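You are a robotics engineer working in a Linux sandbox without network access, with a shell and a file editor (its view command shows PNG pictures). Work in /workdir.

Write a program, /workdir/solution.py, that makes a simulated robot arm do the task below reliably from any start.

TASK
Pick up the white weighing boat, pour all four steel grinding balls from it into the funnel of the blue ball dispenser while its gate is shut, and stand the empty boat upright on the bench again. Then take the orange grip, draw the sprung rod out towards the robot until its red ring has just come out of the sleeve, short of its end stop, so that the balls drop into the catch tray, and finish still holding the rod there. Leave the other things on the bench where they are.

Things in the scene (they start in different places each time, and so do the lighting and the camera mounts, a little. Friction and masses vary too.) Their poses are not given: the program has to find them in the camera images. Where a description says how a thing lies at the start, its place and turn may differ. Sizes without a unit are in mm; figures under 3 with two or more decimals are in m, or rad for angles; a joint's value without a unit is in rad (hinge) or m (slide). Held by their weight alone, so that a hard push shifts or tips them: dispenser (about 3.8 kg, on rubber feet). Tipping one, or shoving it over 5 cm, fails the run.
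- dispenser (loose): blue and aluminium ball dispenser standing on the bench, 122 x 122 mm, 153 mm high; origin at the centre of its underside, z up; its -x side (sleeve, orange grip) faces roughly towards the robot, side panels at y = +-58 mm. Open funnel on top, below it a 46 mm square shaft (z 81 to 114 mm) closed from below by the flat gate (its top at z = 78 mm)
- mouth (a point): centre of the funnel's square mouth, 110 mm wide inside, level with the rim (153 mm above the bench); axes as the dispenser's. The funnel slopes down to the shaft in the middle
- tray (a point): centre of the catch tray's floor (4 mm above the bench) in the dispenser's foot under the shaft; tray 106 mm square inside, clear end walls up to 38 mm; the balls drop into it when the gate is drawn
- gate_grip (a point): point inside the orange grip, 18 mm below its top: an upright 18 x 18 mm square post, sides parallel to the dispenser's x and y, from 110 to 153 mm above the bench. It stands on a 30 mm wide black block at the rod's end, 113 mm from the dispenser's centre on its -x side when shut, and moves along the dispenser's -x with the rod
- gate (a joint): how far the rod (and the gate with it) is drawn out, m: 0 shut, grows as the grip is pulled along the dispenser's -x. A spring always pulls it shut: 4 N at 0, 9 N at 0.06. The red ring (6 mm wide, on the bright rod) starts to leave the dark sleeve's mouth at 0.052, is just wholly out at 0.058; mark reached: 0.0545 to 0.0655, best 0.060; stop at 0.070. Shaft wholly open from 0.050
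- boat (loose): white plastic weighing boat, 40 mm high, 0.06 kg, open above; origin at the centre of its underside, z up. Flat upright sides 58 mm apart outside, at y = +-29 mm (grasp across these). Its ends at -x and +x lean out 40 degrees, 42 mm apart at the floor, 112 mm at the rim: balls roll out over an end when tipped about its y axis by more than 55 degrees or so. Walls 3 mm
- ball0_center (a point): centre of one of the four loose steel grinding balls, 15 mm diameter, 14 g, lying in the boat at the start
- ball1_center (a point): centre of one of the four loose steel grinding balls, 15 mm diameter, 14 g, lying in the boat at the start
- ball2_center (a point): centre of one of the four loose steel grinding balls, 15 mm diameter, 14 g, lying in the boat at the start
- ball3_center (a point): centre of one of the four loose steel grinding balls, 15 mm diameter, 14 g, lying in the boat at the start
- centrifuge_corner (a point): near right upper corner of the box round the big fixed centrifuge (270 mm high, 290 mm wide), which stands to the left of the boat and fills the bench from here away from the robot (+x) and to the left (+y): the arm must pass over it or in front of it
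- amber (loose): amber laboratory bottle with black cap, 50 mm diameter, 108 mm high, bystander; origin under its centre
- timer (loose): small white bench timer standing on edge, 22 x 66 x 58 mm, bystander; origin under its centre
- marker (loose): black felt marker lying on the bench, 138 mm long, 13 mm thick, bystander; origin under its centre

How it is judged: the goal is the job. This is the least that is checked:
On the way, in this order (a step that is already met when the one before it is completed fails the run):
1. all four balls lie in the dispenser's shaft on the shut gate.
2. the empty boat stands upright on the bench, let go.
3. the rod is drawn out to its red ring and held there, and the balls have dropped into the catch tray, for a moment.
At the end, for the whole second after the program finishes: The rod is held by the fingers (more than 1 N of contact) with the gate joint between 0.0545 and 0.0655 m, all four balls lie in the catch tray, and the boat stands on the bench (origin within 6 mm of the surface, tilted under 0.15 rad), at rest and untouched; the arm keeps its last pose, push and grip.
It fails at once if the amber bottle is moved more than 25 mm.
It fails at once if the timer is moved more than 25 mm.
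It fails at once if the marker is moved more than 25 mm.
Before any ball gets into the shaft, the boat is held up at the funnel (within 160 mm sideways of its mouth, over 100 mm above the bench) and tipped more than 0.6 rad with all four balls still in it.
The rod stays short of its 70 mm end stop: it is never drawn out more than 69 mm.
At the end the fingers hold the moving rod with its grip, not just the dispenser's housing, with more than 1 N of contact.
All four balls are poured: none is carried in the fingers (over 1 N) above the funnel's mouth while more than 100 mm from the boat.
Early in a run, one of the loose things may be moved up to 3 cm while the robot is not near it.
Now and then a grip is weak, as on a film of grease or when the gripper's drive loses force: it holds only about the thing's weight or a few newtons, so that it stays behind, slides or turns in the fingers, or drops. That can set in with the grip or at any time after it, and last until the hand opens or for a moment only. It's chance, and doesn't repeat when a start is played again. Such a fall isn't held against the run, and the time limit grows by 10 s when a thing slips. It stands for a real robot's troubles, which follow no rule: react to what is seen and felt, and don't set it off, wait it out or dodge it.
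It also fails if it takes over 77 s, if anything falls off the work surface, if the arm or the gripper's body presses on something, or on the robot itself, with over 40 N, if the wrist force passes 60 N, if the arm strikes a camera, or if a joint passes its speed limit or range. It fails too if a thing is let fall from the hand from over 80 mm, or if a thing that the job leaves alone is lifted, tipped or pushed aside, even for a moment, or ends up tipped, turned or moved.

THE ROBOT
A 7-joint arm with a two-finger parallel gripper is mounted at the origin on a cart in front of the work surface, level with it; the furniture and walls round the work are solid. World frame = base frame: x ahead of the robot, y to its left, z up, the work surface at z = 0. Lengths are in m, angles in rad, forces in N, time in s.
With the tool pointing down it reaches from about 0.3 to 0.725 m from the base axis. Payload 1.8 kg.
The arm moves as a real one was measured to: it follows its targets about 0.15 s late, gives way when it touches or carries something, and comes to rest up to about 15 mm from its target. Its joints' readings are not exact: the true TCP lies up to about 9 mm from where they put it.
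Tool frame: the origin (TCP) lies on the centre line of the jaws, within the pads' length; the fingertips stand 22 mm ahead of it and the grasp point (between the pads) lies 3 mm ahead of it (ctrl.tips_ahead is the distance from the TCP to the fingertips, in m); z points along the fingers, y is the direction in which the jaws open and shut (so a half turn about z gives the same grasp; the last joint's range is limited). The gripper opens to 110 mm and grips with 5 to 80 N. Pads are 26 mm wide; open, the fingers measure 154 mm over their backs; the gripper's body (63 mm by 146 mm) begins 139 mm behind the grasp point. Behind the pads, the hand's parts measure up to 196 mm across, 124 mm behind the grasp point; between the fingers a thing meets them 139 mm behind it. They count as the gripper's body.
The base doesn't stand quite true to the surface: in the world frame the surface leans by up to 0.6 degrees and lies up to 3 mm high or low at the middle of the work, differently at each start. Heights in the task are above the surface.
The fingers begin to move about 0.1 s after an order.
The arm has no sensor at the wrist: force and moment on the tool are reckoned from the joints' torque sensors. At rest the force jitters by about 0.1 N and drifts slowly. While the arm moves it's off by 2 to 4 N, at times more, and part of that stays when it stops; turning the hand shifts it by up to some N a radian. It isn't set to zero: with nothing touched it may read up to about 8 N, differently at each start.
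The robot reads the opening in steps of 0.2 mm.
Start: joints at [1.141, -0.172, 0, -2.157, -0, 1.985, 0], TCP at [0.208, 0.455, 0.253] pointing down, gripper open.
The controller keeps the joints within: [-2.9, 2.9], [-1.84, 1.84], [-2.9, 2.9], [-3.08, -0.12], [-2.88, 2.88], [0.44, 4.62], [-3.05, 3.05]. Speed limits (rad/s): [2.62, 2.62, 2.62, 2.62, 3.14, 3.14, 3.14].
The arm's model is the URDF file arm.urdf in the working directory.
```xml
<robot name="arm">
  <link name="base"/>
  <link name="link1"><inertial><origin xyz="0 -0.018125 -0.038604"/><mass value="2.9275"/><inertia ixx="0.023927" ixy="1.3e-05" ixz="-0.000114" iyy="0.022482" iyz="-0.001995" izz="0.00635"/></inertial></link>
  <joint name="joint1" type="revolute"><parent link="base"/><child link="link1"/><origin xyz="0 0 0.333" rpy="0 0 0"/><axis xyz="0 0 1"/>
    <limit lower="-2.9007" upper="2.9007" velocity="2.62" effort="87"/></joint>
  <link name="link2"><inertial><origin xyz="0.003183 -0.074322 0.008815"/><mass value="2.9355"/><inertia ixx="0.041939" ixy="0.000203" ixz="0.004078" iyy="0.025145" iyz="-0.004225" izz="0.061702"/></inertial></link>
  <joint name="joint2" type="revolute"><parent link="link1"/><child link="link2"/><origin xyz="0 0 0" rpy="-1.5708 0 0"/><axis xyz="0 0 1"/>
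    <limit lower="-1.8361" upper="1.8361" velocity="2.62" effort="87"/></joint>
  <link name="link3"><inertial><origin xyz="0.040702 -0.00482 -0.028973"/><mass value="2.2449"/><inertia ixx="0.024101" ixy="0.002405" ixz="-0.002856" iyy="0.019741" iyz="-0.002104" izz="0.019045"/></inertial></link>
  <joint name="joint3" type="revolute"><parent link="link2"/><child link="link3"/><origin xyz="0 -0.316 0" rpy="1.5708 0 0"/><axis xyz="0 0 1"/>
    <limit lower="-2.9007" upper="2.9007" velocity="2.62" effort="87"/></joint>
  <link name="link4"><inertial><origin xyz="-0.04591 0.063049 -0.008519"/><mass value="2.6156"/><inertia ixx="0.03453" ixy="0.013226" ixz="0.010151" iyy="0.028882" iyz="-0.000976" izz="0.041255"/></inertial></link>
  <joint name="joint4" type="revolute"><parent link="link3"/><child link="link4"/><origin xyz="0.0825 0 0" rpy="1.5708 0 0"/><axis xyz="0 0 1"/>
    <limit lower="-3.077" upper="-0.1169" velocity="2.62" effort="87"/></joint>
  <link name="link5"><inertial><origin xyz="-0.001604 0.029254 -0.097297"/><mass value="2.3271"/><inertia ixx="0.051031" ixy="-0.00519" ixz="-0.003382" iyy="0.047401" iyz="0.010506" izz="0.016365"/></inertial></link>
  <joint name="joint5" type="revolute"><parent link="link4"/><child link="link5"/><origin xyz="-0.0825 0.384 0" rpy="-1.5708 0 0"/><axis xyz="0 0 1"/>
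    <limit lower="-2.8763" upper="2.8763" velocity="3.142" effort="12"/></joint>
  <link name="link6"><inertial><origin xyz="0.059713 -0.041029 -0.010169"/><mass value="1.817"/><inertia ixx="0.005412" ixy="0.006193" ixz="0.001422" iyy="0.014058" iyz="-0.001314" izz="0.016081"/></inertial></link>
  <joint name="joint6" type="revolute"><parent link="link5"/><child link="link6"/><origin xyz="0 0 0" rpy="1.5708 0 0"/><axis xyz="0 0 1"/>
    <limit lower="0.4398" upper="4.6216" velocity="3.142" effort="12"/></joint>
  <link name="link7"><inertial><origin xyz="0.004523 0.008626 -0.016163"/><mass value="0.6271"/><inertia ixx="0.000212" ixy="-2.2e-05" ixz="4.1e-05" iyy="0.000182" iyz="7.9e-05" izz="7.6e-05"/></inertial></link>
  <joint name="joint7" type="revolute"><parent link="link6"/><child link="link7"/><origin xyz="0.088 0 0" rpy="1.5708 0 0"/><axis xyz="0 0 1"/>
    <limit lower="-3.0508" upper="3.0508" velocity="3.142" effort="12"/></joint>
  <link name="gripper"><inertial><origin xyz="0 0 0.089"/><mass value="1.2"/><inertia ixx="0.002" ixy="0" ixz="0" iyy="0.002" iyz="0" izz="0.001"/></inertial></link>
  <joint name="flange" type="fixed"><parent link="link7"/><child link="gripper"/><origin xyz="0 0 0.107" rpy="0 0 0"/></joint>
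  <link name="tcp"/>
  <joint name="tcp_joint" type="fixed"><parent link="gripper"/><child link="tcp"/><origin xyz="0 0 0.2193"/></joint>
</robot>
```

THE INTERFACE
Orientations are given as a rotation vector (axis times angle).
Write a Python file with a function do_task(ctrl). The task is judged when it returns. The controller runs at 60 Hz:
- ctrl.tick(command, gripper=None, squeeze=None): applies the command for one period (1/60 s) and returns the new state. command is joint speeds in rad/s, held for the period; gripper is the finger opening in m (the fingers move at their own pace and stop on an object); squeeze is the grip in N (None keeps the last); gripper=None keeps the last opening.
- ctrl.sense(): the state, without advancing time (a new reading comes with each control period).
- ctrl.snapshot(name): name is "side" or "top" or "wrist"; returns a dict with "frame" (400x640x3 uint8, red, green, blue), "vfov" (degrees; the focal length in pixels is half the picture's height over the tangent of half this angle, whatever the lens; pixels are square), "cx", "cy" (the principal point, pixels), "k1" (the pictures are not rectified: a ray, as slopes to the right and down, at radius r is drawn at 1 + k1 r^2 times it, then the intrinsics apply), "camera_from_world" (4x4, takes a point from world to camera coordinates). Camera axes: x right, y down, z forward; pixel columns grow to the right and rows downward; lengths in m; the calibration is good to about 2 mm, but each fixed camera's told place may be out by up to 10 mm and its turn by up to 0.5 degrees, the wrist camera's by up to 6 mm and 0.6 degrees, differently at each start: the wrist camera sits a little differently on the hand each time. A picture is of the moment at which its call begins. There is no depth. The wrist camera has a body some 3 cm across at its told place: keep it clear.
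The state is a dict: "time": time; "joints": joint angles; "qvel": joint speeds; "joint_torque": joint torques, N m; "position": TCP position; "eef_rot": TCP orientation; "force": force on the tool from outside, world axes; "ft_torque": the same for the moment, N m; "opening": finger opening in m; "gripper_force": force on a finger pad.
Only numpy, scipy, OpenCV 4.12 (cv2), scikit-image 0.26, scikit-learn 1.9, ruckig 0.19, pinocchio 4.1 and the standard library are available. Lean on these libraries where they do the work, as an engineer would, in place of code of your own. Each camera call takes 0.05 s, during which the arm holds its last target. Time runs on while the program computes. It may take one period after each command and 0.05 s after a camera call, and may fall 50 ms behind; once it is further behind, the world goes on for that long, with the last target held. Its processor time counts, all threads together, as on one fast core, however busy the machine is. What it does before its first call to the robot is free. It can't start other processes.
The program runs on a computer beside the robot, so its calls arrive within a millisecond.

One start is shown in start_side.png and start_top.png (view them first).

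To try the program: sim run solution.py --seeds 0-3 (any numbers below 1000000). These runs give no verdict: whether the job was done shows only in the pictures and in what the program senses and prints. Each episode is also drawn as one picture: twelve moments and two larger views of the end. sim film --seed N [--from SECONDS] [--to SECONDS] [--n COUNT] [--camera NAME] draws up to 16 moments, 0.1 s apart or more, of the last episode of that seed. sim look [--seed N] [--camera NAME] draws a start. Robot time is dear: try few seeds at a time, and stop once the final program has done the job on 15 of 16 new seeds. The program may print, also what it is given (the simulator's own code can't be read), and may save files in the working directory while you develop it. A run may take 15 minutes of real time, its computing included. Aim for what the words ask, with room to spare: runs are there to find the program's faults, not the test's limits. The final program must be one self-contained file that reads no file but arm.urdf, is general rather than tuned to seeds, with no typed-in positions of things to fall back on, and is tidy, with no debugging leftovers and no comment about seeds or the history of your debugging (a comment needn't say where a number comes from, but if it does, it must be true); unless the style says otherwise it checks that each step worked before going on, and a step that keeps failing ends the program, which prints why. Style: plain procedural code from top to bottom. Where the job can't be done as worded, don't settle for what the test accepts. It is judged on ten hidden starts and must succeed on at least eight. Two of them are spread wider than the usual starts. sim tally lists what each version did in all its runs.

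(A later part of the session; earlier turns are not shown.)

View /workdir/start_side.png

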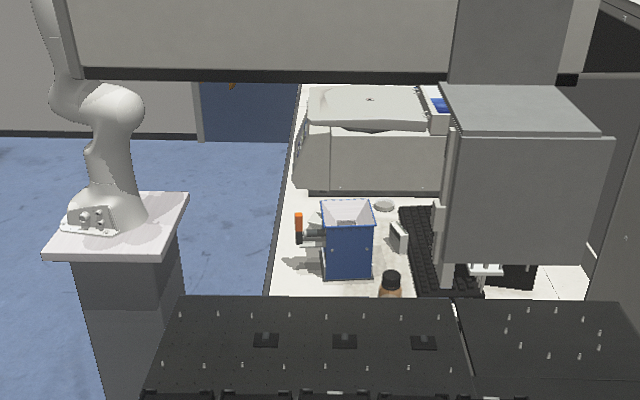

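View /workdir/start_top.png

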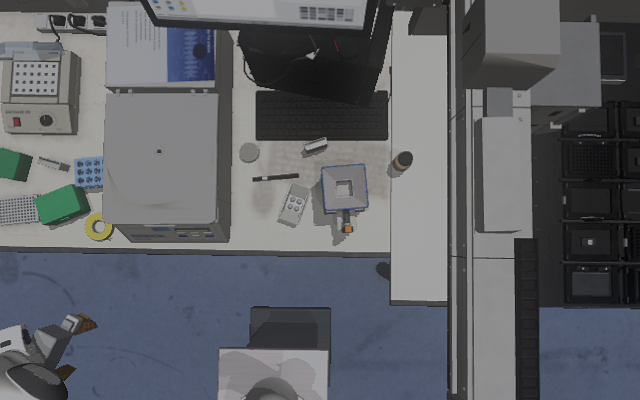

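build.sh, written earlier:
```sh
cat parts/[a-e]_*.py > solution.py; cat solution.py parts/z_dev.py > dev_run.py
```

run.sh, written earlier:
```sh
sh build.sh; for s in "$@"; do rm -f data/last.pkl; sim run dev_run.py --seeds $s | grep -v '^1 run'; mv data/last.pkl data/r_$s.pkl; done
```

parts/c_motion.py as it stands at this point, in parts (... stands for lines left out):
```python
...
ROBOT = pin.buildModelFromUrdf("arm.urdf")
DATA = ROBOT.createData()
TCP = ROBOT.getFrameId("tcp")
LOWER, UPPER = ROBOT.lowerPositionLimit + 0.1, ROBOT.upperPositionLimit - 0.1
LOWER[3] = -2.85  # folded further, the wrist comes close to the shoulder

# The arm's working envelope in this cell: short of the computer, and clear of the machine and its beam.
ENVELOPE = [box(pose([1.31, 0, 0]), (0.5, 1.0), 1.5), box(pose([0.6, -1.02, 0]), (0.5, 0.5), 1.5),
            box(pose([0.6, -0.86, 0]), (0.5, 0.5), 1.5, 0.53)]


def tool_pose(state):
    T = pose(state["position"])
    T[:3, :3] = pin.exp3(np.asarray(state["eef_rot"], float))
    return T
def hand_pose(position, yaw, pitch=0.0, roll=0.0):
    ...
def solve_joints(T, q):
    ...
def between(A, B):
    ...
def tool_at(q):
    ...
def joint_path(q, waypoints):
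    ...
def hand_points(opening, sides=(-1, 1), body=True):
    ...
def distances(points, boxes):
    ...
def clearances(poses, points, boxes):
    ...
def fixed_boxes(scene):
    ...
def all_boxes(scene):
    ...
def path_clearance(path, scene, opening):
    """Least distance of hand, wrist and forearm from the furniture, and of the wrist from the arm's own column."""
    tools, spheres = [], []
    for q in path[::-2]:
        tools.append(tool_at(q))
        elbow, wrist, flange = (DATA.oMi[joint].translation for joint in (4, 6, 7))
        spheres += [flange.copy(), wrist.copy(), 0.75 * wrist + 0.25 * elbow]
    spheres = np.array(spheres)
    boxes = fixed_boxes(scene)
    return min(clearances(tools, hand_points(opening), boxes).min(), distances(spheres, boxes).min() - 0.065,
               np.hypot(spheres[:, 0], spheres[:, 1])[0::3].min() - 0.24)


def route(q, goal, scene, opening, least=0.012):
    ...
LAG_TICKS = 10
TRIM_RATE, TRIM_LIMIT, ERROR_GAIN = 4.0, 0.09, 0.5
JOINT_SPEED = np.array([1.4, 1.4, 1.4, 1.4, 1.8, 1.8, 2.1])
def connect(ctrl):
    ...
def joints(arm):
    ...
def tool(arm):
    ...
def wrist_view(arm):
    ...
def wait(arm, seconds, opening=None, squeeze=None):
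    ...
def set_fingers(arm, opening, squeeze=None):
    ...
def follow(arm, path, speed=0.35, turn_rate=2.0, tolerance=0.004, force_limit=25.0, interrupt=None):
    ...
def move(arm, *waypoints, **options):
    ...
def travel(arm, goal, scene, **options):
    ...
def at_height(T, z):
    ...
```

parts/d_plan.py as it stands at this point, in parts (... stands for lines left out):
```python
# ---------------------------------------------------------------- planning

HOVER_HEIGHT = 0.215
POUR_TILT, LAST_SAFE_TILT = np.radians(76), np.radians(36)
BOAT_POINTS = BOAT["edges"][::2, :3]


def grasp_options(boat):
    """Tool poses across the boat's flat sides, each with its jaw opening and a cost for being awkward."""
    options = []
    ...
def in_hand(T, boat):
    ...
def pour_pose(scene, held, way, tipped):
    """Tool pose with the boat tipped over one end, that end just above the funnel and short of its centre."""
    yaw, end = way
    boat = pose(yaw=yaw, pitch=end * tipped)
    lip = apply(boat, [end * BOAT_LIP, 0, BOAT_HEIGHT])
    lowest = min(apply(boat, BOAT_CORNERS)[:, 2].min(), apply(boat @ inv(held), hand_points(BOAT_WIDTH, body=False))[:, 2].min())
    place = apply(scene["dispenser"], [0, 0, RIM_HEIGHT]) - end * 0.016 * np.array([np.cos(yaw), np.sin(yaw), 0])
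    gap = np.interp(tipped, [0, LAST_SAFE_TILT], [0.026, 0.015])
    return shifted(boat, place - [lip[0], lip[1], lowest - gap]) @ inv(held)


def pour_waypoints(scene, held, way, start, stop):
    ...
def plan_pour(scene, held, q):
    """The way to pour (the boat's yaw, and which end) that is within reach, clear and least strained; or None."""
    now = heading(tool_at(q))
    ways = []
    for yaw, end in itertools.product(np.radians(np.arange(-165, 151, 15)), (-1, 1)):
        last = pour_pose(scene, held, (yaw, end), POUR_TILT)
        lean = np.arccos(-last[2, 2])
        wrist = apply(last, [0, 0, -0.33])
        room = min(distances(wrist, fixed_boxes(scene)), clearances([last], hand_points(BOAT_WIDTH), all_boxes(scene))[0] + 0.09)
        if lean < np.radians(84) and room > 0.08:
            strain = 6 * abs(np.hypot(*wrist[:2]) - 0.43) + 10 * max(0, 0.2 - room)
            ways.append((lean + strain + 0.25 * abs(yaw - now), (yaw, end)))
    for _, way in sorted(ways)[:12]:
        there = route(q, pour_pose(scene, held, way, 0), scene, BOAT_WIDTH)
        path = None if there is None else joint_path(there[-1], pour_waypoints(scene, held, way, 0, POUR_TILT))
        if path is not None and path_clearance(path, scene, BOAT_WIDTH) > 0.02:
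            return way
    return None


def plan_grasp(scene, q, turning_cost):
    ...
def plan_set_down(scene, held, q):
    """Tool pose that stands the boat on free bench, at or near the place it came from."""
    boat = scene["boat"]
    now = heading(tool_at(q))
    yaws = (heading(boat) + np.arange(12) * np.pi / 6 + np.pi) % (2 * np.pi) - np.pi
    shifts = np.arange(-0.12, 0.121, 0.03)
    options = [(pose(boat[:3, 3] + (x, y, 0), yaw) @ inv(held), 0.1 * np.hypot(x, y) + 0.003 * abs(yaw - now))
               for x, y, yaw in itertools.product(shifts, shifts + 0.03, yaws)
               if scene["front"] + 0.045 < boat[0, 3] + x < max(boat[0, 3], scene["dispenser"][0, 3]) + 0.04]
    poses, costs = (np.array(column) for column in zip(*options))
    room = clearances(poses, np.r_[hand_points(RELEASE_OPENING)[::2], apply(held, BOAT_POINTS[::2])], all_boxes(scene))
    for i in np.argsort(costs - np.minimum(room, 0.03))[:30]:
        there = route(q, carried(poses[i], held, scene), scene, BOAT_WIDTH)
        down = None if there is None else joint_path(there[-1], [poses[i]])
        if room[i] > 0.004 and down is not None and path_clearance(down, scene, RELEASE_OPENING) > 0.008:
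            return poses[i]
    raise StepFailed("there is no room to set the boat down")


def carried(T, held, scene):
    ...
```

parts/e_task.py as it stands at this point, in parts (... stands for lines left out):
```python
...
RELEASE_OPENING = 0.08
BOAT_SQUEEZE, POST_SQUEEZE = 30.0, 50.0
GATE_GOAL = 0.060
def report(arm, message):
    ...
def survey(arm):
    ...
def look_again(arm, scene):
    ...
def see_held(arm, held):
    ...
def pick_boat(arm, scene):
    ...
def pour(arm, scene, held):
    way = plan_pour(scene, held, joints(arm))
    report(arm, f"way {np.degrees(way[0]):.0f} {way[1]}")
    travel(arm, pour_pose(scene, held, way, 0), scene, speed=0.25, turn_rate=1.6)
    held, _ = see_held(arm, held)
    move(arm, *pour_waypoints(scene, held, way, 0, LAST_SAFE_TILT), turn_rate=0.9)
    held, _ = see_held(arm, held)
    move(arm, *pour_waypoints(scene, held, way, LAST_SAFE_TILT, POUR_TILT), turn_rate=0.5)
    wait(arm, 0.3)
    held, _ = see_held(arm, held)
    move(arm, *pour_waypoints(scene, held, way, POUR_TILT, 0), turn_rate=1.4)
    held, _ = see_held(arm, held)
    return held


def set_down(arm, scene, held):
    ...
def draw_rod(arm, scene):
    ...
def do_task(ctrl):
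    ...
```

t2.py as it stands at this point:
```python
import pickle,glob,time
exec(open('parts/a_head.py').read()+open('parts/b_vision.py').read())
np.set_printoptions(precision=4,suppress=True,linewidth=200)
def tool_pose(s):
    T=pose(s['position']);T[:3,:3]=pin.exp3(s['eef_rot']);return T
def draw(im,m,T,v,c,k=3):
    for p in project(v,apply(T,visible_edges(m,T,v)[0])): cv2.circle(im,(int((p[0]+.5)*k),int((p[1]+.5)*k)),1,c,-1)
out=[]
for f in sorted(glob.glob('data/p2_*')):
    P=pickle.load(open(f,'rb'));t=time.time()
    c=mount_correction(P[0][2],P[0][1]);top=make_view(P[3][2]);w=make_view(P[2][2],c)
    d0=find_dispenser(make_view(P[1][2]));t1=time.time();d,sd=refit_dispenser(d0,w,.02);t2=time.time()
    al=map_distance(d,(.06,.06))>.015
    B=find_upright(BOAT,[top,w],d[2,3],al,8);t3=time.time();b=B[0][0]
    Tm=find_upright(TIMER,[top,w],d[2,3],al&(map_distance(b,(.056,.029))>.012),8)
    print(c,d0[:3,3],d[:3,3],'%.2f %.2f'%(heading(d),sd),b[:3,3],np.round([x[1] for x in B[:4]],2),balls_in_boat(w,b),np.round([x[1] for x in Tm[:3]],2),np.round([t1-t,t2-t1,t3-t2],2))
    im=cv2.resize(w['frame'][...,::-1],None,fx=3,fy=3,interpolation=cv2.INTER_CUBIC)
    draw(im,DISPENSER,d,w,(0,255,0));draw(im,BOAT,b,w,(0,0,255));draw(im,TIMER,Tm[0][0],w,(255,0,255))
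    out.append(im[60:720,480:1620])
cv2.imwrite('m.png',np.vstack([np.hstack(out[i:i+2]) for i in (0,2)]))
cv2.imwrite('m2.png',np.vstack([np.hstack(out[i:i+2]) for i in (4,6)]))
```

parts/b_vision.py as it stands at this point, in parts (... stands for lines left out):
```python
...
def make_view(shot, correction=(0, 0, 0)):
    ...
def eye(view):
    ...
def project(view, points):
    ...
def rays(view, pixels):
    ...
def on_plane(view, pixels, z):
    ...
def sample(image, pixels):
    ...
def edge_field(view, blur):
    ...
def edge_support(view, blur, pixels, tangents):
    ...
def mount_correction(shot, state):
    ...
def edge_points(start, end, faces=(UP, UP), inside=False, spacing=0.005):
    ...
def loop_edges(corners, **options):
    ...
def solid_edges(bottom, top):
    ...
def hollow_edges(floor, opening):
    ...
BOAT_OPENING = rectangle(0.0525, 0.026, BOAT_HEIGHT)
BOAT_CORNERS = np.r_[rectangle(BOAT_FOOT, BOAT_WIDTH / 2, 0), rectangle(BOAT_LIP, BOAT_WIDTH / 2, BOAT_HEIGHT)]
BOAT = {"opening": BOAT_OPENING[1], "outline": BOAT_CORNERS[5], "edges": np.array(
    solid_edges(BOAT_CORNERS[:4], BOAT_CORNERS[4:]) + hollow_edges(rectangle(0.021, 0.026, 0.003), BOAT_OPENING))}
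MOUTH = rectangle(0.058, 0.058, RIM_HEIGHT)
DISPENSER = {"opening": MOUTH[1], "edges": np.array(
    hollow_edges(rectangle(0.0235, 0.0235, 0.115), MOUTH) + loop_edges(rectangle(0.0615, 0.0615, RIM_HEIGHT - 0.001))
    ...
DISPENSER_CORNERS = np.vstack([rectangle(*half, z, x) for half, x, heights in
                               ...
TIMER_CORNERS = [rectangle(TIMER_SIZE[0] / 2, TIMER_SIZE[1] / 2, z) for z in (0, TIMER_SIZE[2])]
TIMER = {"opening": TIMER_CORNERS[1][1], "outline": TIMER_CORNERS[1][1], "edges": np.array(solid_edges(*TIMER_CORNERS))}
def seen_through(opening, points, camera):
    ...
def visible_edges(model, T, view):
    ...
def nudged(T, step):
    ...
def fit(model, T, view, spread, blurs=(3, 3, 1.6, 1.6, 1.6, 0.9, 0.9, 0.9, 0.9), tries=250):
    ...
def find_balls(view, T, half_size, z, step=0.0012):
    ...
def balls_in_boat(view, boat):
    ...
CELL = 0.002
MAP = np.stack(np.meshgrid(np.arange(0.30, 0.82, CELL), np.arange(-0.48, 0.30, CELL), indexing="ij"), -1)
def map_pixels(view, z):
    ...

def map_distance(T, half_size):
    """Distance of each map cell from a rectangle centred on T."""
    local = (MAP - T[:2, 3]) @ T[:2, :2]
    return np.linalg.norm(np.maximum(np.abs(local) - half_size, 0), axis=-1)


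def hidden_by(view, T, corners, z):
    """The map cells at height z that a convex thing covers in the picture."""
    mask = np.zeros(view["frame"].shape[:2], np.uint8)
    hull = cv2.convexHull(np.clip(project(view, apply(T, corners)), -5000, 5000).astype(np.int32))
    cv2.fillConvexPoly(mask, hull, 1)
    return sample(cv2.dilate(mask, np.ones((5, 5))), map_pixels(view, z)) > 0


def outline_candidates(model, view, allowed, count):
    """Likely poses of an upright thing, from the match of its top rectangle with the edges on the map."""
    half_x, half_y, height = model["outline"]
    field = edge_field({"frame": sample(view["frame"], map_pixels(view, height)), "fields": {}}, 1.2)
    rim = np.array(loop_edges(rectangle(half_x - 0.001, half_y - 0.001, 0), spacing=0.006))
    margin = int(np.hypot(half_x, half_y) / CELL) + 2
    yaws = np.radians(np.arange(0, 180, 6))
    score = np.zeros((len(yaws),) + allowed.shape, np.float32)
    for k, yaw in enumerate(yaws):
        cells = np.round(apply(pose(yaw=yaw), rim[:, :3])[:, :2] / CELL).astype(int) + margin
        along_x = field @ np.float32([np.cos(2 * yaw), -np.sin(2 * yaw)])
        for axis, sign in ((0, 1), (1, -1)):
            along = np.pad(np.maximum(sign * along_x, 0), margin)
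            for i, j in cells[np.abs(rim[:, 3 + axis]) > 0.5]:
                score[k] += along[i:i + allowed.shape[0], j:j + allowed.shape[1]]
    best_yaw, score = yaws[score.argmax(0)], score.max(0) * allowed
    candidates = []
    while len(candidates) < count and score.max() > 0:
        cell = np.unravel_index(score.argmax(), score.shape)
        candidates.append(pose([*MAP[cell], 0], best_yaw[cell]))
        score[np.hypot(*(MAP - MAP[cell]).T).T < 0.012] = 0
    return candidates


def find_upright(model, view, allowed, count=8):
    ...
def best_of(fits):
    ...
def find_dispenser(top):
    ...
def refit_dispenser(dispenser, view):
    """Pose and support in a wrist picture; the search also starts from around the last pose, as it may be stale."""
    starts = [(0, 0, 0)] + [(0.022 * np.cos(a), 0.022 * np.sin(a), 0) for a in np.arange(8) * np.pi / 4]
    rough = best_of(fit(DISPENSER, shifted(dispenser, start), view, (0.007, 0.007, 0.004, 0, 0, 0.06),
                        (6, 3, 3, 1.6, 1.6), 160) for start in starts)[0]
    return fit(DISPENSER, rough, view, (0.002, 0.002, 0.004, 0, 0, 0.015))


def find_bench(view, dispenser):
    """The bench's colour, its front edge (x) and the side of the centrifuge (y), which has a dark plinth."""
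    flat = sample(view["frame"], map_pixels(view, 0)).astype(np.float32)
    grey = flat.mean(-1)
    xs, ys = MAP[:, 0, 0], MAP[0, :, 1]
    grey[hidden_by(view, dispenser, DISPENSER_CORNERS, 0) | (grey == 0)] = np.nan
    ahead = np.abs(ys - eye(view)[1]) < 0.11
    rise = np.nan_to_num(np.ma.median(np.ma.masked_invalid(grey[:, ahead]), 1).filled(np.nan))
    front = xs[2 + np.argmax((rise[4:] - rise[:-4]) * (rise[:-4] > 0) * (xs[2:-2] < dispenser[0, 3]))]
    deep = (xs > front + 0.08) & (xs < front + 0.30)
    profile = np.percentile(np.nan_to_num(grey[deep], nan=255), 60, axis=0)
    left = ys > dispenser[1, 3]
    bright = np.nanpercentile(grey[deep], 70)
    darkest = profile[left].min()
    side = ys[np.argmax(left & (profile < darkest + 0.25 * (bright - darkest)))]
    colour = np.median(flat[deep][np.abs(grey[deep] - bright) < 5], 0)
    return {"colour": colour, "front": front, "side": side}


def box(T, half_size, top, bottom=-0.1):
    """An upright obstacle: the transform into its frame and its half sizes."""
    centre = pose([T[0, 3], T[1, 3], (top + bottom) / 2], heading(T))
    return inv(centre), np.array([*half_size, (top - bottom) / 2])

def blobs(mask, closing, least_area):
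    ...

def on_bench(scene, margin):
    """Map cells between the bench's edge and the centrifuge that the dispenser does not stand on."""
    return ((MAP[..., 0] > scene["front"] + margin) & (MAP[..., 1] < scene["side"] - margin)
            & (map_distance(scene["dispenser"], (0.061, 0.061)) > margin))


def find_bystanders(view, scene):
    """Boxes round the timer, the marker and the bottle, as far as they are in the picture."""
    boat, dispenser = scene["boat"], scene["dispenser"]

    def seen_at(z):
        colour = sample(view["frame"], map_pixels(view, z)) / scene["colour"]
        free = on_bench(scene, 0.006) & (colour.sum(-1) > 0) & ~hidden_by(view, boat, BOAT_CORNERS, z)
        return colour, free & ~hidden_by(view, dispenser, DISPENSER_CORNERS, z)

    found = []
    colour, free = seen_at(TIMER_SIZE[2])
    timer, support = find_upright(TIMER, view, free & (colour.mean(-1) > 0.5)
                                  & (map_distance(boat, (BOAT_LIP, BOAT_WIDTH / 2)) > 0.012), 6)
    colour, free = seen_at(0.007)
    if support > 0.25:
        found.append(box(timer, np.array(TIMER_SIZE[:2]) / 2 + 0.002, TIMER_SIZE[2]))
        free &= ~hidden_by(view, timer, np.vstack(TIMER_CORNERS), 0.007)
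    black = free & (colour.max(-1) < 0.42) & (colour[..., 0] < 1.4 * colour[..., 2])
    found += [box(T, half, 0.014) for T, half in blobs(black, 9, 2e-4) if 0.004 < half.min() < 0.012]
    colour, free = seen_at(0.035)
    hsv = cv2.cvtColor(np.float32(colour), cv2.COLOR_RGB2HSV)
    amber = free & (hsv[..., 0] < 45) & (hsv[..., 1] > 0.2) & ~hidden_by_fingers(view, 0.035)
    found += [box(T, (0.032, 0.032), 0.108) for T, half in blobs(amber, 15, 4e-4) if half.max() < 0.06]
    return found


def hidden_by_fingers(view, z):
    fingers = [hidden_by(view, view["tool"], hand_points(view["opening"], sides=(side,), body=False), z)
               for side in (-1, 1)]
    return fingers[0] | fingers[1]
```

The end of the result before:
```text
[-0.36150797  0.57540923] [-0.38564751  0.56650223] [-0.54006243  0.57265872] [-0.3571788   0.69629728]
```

```bash
cd /workdir; python - <<'E'
import re
def sub(f,*pairs):
    s=open(f).read()
    for a,b in pairs:
        assert a in s,a
        s=s.replace(a,b)
    open(f,'w').write(s)
sub('parts/c_motion.py',("1.5, 0.53)]","1.5, 0.57)]"),
("""        elbow, wrist, flange = (DATA.oMi[joint].translation for joint in (4, 6, 7))
        spheres += [flange.copy(), wrist.copy(), 0.75 * wrist + 0.25 * elbow]""","""        elbow, wrist = DATA.oMi[4].translation, DATA.oMi[6].translation
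        spheres += [apply(tools[-1], [0, 0, -0.36]), wrist.copy(), 0.75 * wrist + 0.25 * elbow]"""),
("distances(spheres, boxes).min() - 0.065","distances(spheres, boxes).min() - 0.06"),("[0::3].min() - 0.24","[0::3].min() - 0.22"))
sub('parts/d_plan.py',("POUR_TILT, LAST_SAFE_TILT = np.radians(76), np.radians(36)","READY_TILT, POUR_TILT = np.radians(28), np.radians(74)"),
("[0, LAST_SAFE_TILT], [0.026, 0.015]","[READY_TILT, 0.8], [0.024, 0.015]"),("way, 0), scene","way, READY_TILT), scene"),("way, 0, POUR","way, READY_TILT, POUR"))
sub('parts/e_task.py',("""way, 0), scene, speed=0.25, turn_rate=1.6)
    held, _ = see_held(arm, held)
    move(arm, *pour_waypoints(scene, held, way, 0, LAST_SAFE_TILT), turn_rate=0.9)""","way, READY_TILT), scene, speed=0.25, turn_rate=1.6)"),("LAST_SAFE_TILT","READY_TILT"),("POUR_TILT, 0)","POUR_TILT, READY_TILT)"))
E
sh build.sh;OMP_NUM_THREADS=1 python t5.py
```

View /workdir/m.png

```text
[ 0.4939 -0.3494  0.0015] 0.48 [ 0.6454 -0.1277 -0.0055] 0.51 0.440 0.120 [180.  -0.  13.] 0.07 [0.0068] -75.0 -1 [ 0.6454 -0.1577 -0.0055] [0.51 0.72 0.04 0.03] [0. 0. 0.]
[ 0.5273 -0.2189 -0.0033] 0.48 [ 0.6166 -0.1196  0.0097] 0.58 0.442 0.126 [169. -40. -31.] 0.076 [0.0095] -165.0 1 [ 0.6466 -0.0896  0.0097] [0.49 0.12 0.06 0.03] [0.0018 0.0023 0.0002]
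[ 0.5557 -0.247   0.0022] 0.48 [ 0.5844 -0.0904 -0.0041] 0.56 0.438 0.124 [180. -20. -32.] 0.086 [0.0168] -165.0 1 [ 0.5844 -0.0904 -0.0041] [0.51 0.09 0.03 0.03] [0. 0. 0.]
[ 0.6184 -0.2149 -0.0057] 0.49 [ 0.4995 -0.0764  0.0035] 0.55 0.442 0.126 [180. -20. -55.] 0.086 [0.0507] -165.0 1 [ 0.4995 -0.0764  0.0035] [0.5  0.09 0.03 0.03] [0. 0. 0.]
[ 0.6153 -0.1839 -0.0024] 0.45 [ 0.646  -0.0652  0.0109] 0.45 0.560 0.130 [164. -30. -21.] 0.076 [0.0149] 150.0 1 [0.616  0.0248 0.0109] [0.49 0.09 0.03 0.02] [0.0031 0.0057 0.0009]
[ 0.6031 -0.2913 -0.0008] 0.43 [ 0.5473 -0.1248  0.0012] 0.43 0.436 0.122 [180.  10.   3.] 0.086 [0.017] -30.0 -1 [ 0.5473 -0.1248  0.0012] [0.49 0.36 0.04 0.03] [0. 0. 0.]
[ 0.6062 -0.378   0.0008] 0.45 [0.5566 0.0256 0.0056] 0.57 0.438 0.128 [180.  10. -56.] 0.086 [0.0503] 120.0 1 [0.5566 0.0256 0.0056] [0.49 0.31 0.13 0.03] [0. 0. 0.]
[ 0.5272 -0.2493 -0.0018] 0.43 [ 0.6315 -0.0671 -0.0026] 0.5 0.438 0.128 [180. -20.  67.] 0.07 [0.0105] 120.0 1 [ 0.6615  0.0229 -0.0026] [0.53 0.09 0.03 0.04] [0. 0. 0.]
```

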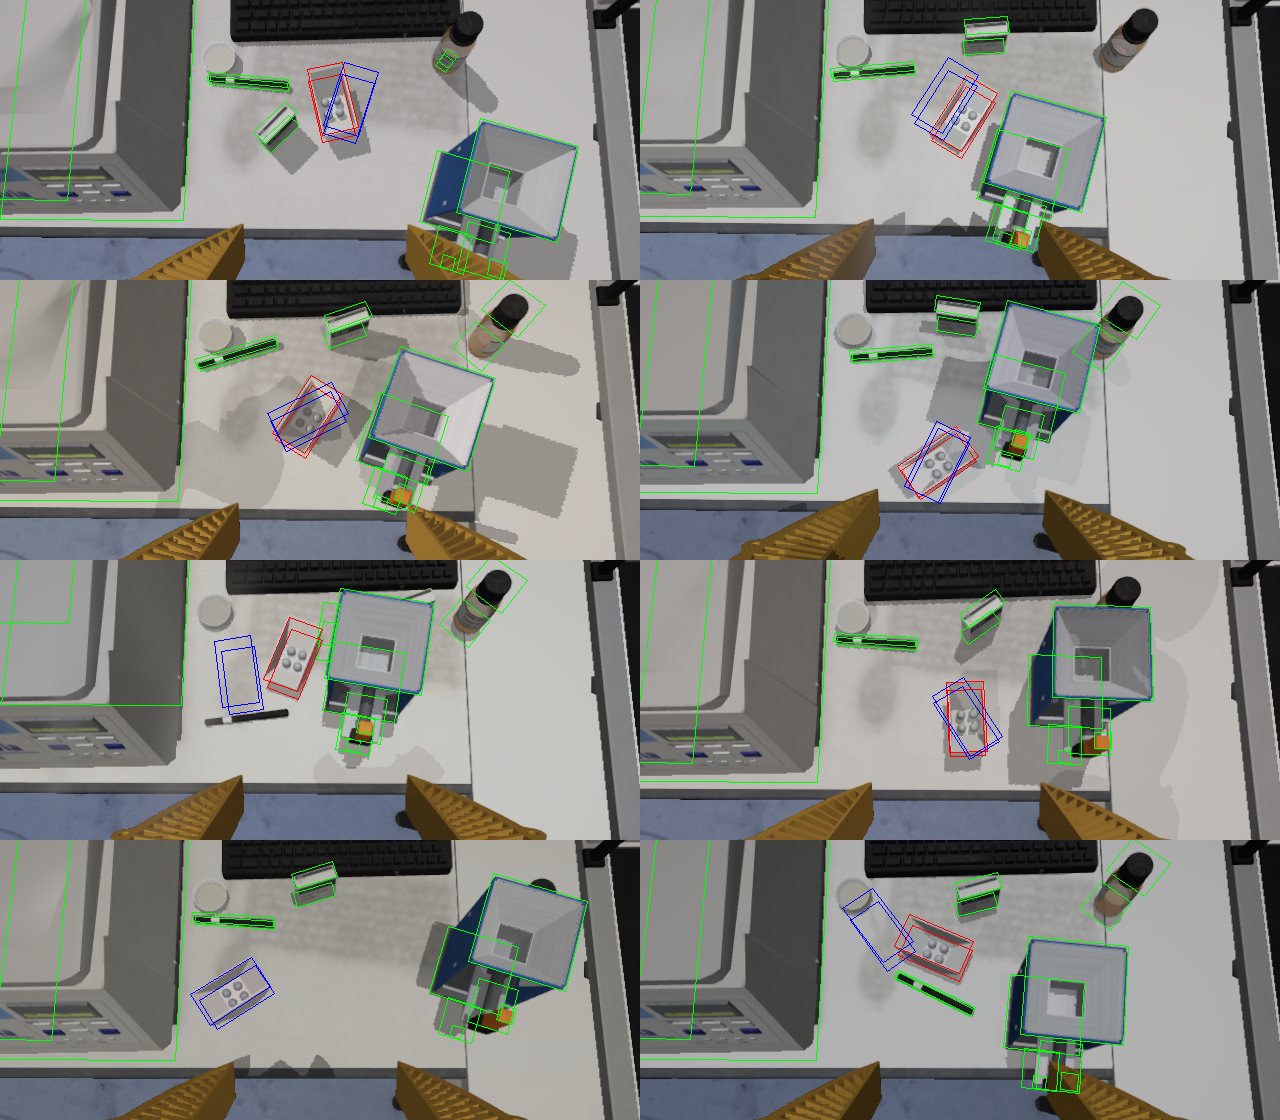

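```bash
cd /workdir; cat > ed.py <<'E'
def sub(f,*pairs):
    s=open(f).read()
    for a,b in pairs:
        assert a in s,a
        s=s.replace(a,b)
    open(f,'w').write(s)
def cut(f,a,b,new):
    s=open(f).read();i=s.index(a);j=s.index(b,i) if b else len(s)
    open(f,'w').write(s[:i]+new+s[j:])
E
python - <<'E'
from ed import *
f='parts/b_vision.py'
cut(f,"def hidden_by(","def outline_candidates",'''def silhouette(view, T, corners):
    """The pixels that a convex thing covers, with a small margin."""
    mask = np.zeros(view["frame"].shape[:2], np.uint8)
    cv2.fillConvexPoly(mask, cv2.convexHull(np.clip(project(view, apply(T, corners)), -5000, 5000).astype(np.int32)), 1)
    return cv2.dilate(mask, np.ones((5, 5)))


def finger_silhouette(view):
    left, right = (silhouette(view, view["tool"], hand_points(view["opening"], (side,), body=False)) for side in (-1, 1))
    return left | right


def on_map(view, covered, z):
    """The picture's colours on the map at height z, and which cells are in sight and not covered."""
    pixels = map_pixels(view, z)
    return sample(view["frame"], pixels).astype(np.float32), sample(1 - covered, pixels) > 0


''')
cut(f,"def find_bench","def box(",'''def find_bench(view, dispenser):
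    """The bench's colour, its front edge (x) beyond the blue floor, and the centrifuge's dark plinth (y)."""
    colour, seen = on_map(view, silhouette(view, dispenser, DISPENSER_CORNERS) | finger_silhouette(view), 0)
    xs, ys = MAP[:, 0, 0], MAP[0, :, 1]
    floor = seen & (colour[..., 2] > 1.25 * colour[..., 0] + 5)
    floor_rows = (floor.sum(1) > 0.3 * seen.sum(1)) & (xs < dispenser[0, 3])
    if not floor_rows.any():
        raise StepFailed("the bench's front edge is not to be seen")
    front = xs[floor_rows].max() + 0.018
    deep = (xs > front + 0.08) & (xs < front + 0.30)
    grey = np.where(seen, colour.mean(-1), 255)[deep]
    profile = np.percentile(grey, 60, axis=0)
    left = ys > dispenser[1, 3]
    bright, darkest = np.percentile(grey[seen[deep]], 70), profile[left].min()
    side = ys[np.argmax(left & (profile < darkest + 0.25 * (bright - darkest)))]
    return {"colour": np.median(colour[deep][np.abs(grey - bright) < 5], 0), "front": front, "side": side}


''')
cut(f,"def find_bystanders",None,'''def find_bystanders(view, scene):
    """Boxes round the timer, the marker and the bottle, as far as they are in the picture."""
    covered = (silhouette(view, scene["boat"], BOAT_CORNERS) | finger_silhouette(view)
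               | silhouette(view, scene["dispenser"], DISPENSER_CORNERS))

    def seen_at(z):
        colour, seen = on_map(view, covered, z)
        return colour / scene["colour"], seen & on_bench(scene, 0.006)

    found = []
    rest = dict(view, fields={0: edge_field(view, 0) * (1 - covered[..., None])})
    colour, seen = seen_at(TIMER_SIZE[2])
    timer, support = find_upright(TIMER, rest, seen & (colour.mean(-1) > 0.5), 6)
    if support > 0.25:
        found.append(box(timer, np.array(TIMER_SIZE[:2]) / 2 + 0.002, TIMER_SIZE[2]))
        covered |= silhouette(view, timer, np.vstack(TIMER_CORNERS))
    colour, seen = seen_at(0.007)
    black = seen & (colour.max(-1) < 0.45)
    found += [box(T, half, 0.014) for T, half in blobs(black, 9, 2e-4) if 0.004 < half.min() < 0.012]
    colour, seen = seen_at(0.035)
    amber = seen & (colour[..., 0] > 1.25 * colour[..., 2]) & (colour[..., 0] > 0.3)
    found += [box(T, (0.032, 0.032), 0.108) for T, half in blobs(amber, 21, 4e-4) if 0.012 < half.min() < 0.05]
    return found


''')
sub('parts/d_plan.py',("""< max(boat[0, 3], scene["dispenser"][0, 3]) + 0.04]""","""< max(boat[0, 3] - abs(y) + 0.001, scene["front"] + 0.19)]"""),("np.minimum(room, 0.03))[:30]","np.minimum(room, 0.022))[:30]"))
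E
sh build.sh;OMP_NUM_THREADS=1 python t5.py; sh run.sh 4
```

View /workdir/m.png

```text
[ 0.4939 -0.3494  0.0015] 0.48 [ 0.6454 -0.1277 -0.0055] 0.51 0.438 0.120 [180.  -0.  13.] 0.07 [0.0068] -75.0 -1 [ 0.6154 -0.1577 -0.0055] [0.48 0.72 0.04 0.02] [0. 0. 0.]
[ 0.5273 -0.2189 -0.0033] 0.48 [ 0.6166 -0.1196  0.0097] 0.58 0.442 0.126 [169. -40. -31.] 0.086 [0.0026] -165.0 1 [ 0.6166 -0.0596  0.0097] [0.46 0.1  0.04 0.03] [0.001  0.0013 0.    ]
seed 4: ran (37.8 s, 0.77 s of it while the program computed)
  peaks (forces smoothed over 0.04 s; joint_speed as a share of its limit): {'wrist_N': 11.52, 'joint_speed': 0.7}
  printed:
      1.9 s  dispenser [ 0.5781 -0.2149  0.0013] 0.46
      1.9 s  boat [0.5343 0.0031 0.0097] 0.45 0.442 0.126
      3.9 s  dispenser [ 0.5964 -0.2162  0.0087] 0.27
      3.9 s  boat [0.5368 0.0109 0.008 ] 0.47
      3.9 s  grasp [0.001 0.    0.032] rpy [180. -10. -19.] 0.086 room [0.01664013]
      5.9 s  boat [0.5368 0.0157 0.0058] 0.50
      8.1 s  held [-0.0009 -0.0003 -0.0007] [-0.014  0.022  0.005] 0.51 balls 4 open 0.0564 F 30.0
      9.5 s  held [-0.     -0.     -0.0001] [-0.002 -0.002  0.001] 0.53 balls 4 open 0.0564 F 30.0
     10.8 s  held [-0.0001 -0.     -0.0003] [ 0.001  0.014 -0.002] 0.53 balls 4 open 0.0564 F 30.0
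     10.8 s  way -165 1
     13.7 s  held [0.0003 0.0001 0.0004] [ 0.002 -0.026  0.002] 0.52 balls 4 open 0.0564 F 30.0
     17.0 s  held [-0.0002  0.0003 -0.0013] [ 0.011 -0.023 -0.001] 0.57 balls 0 open 0.0564 F 30.0
     19.4 s  held [0.0007 0.0001 0.0011] [0.001 0.018 0.001] 0.52 balls 0 open 0.0564 F 30.0
     19.4 s  place [ 0.537 -0.014  0.006]
     22.6 s  held [ 0.     -0.0001  0.0001] [-0.002  0.012 -0.003] 0.54 balls 0 open 0.0564 F 30.0
     25.2 s  boat [ 0.5388 -0.0199  0.0054] 0.50 tilt 0.034
     27.4 s  dispenser [ 5.921e-01 -2.150e-01  2.000e-04] 0.38 balls 4
     29.4 s  dispenser [ 0.5942 -0.2141  0.0006] 0.50
     33.8 s  drawn [-0.0442  0.0005  0.0001] 0.016013
     35.8 s  drawn [-0.0612  0.0003  0.0004] 0.016013
seed 4 drawn, picture: /workdir/pics/film_21_4.png
Traceback (most recent call last):
  File "/workdir/t5.py", line 12, in <module>
    sc={"dispenser":d,**find_bench(w,d)};sc['boat'],sb=find_upright(BOAT,w,on_bench(sc,.012),10);sc['bystanders']=find_bystanders(w,sc);t1=time.time()
                        ~~~~~~~~~~^^^^^
  File "/workdir/solution.py", line 371, in find_bench
    raise StepFailed("the bench's front edge is not to be seen")
solution.StepFailed: the bench's front edge is not to be seen
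```

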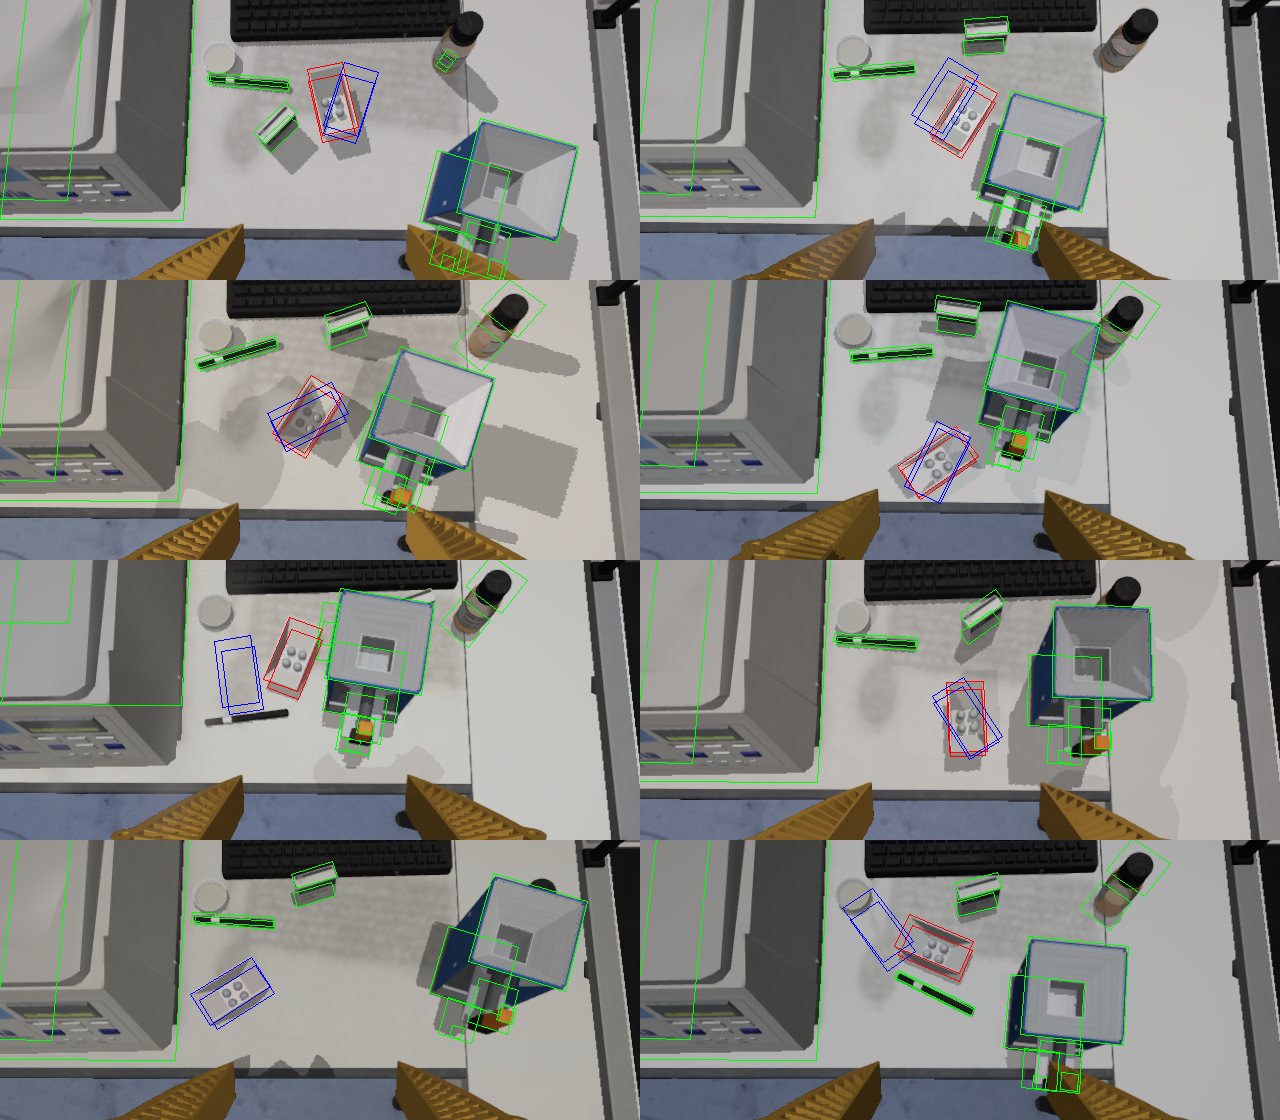

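```bash
cd /workdir; cat > show.py <<'E'
import pickle,sys,cv2,numpy as np
log,pics=pickle.load(open('data/r_%s.pkl'%sys.argv[1],'rb'))
idx=eval(sys.argv[2]) if len(sys.argv)>2 else range(len(pics))
ims=[cv2.putText(pics[i][2]['frame'][...,::-1].copy(),'%d %.1f'%(i,pics[i][1]['time']),(5,20),0,.7,(0,0,255),2) for i in idx]
n=3 if len(ims)<=12 else 4
while len(ims)%n: ims.append(ims[0]*0)
cv2.imwrite('m.png',np.vstack([np.hstack(ims[i:i+n]) for i in range(0,len(ims),n)]))
E
python show.py 4
```

View /workdir/m.png

View /workdir/pics/film_21_4.png

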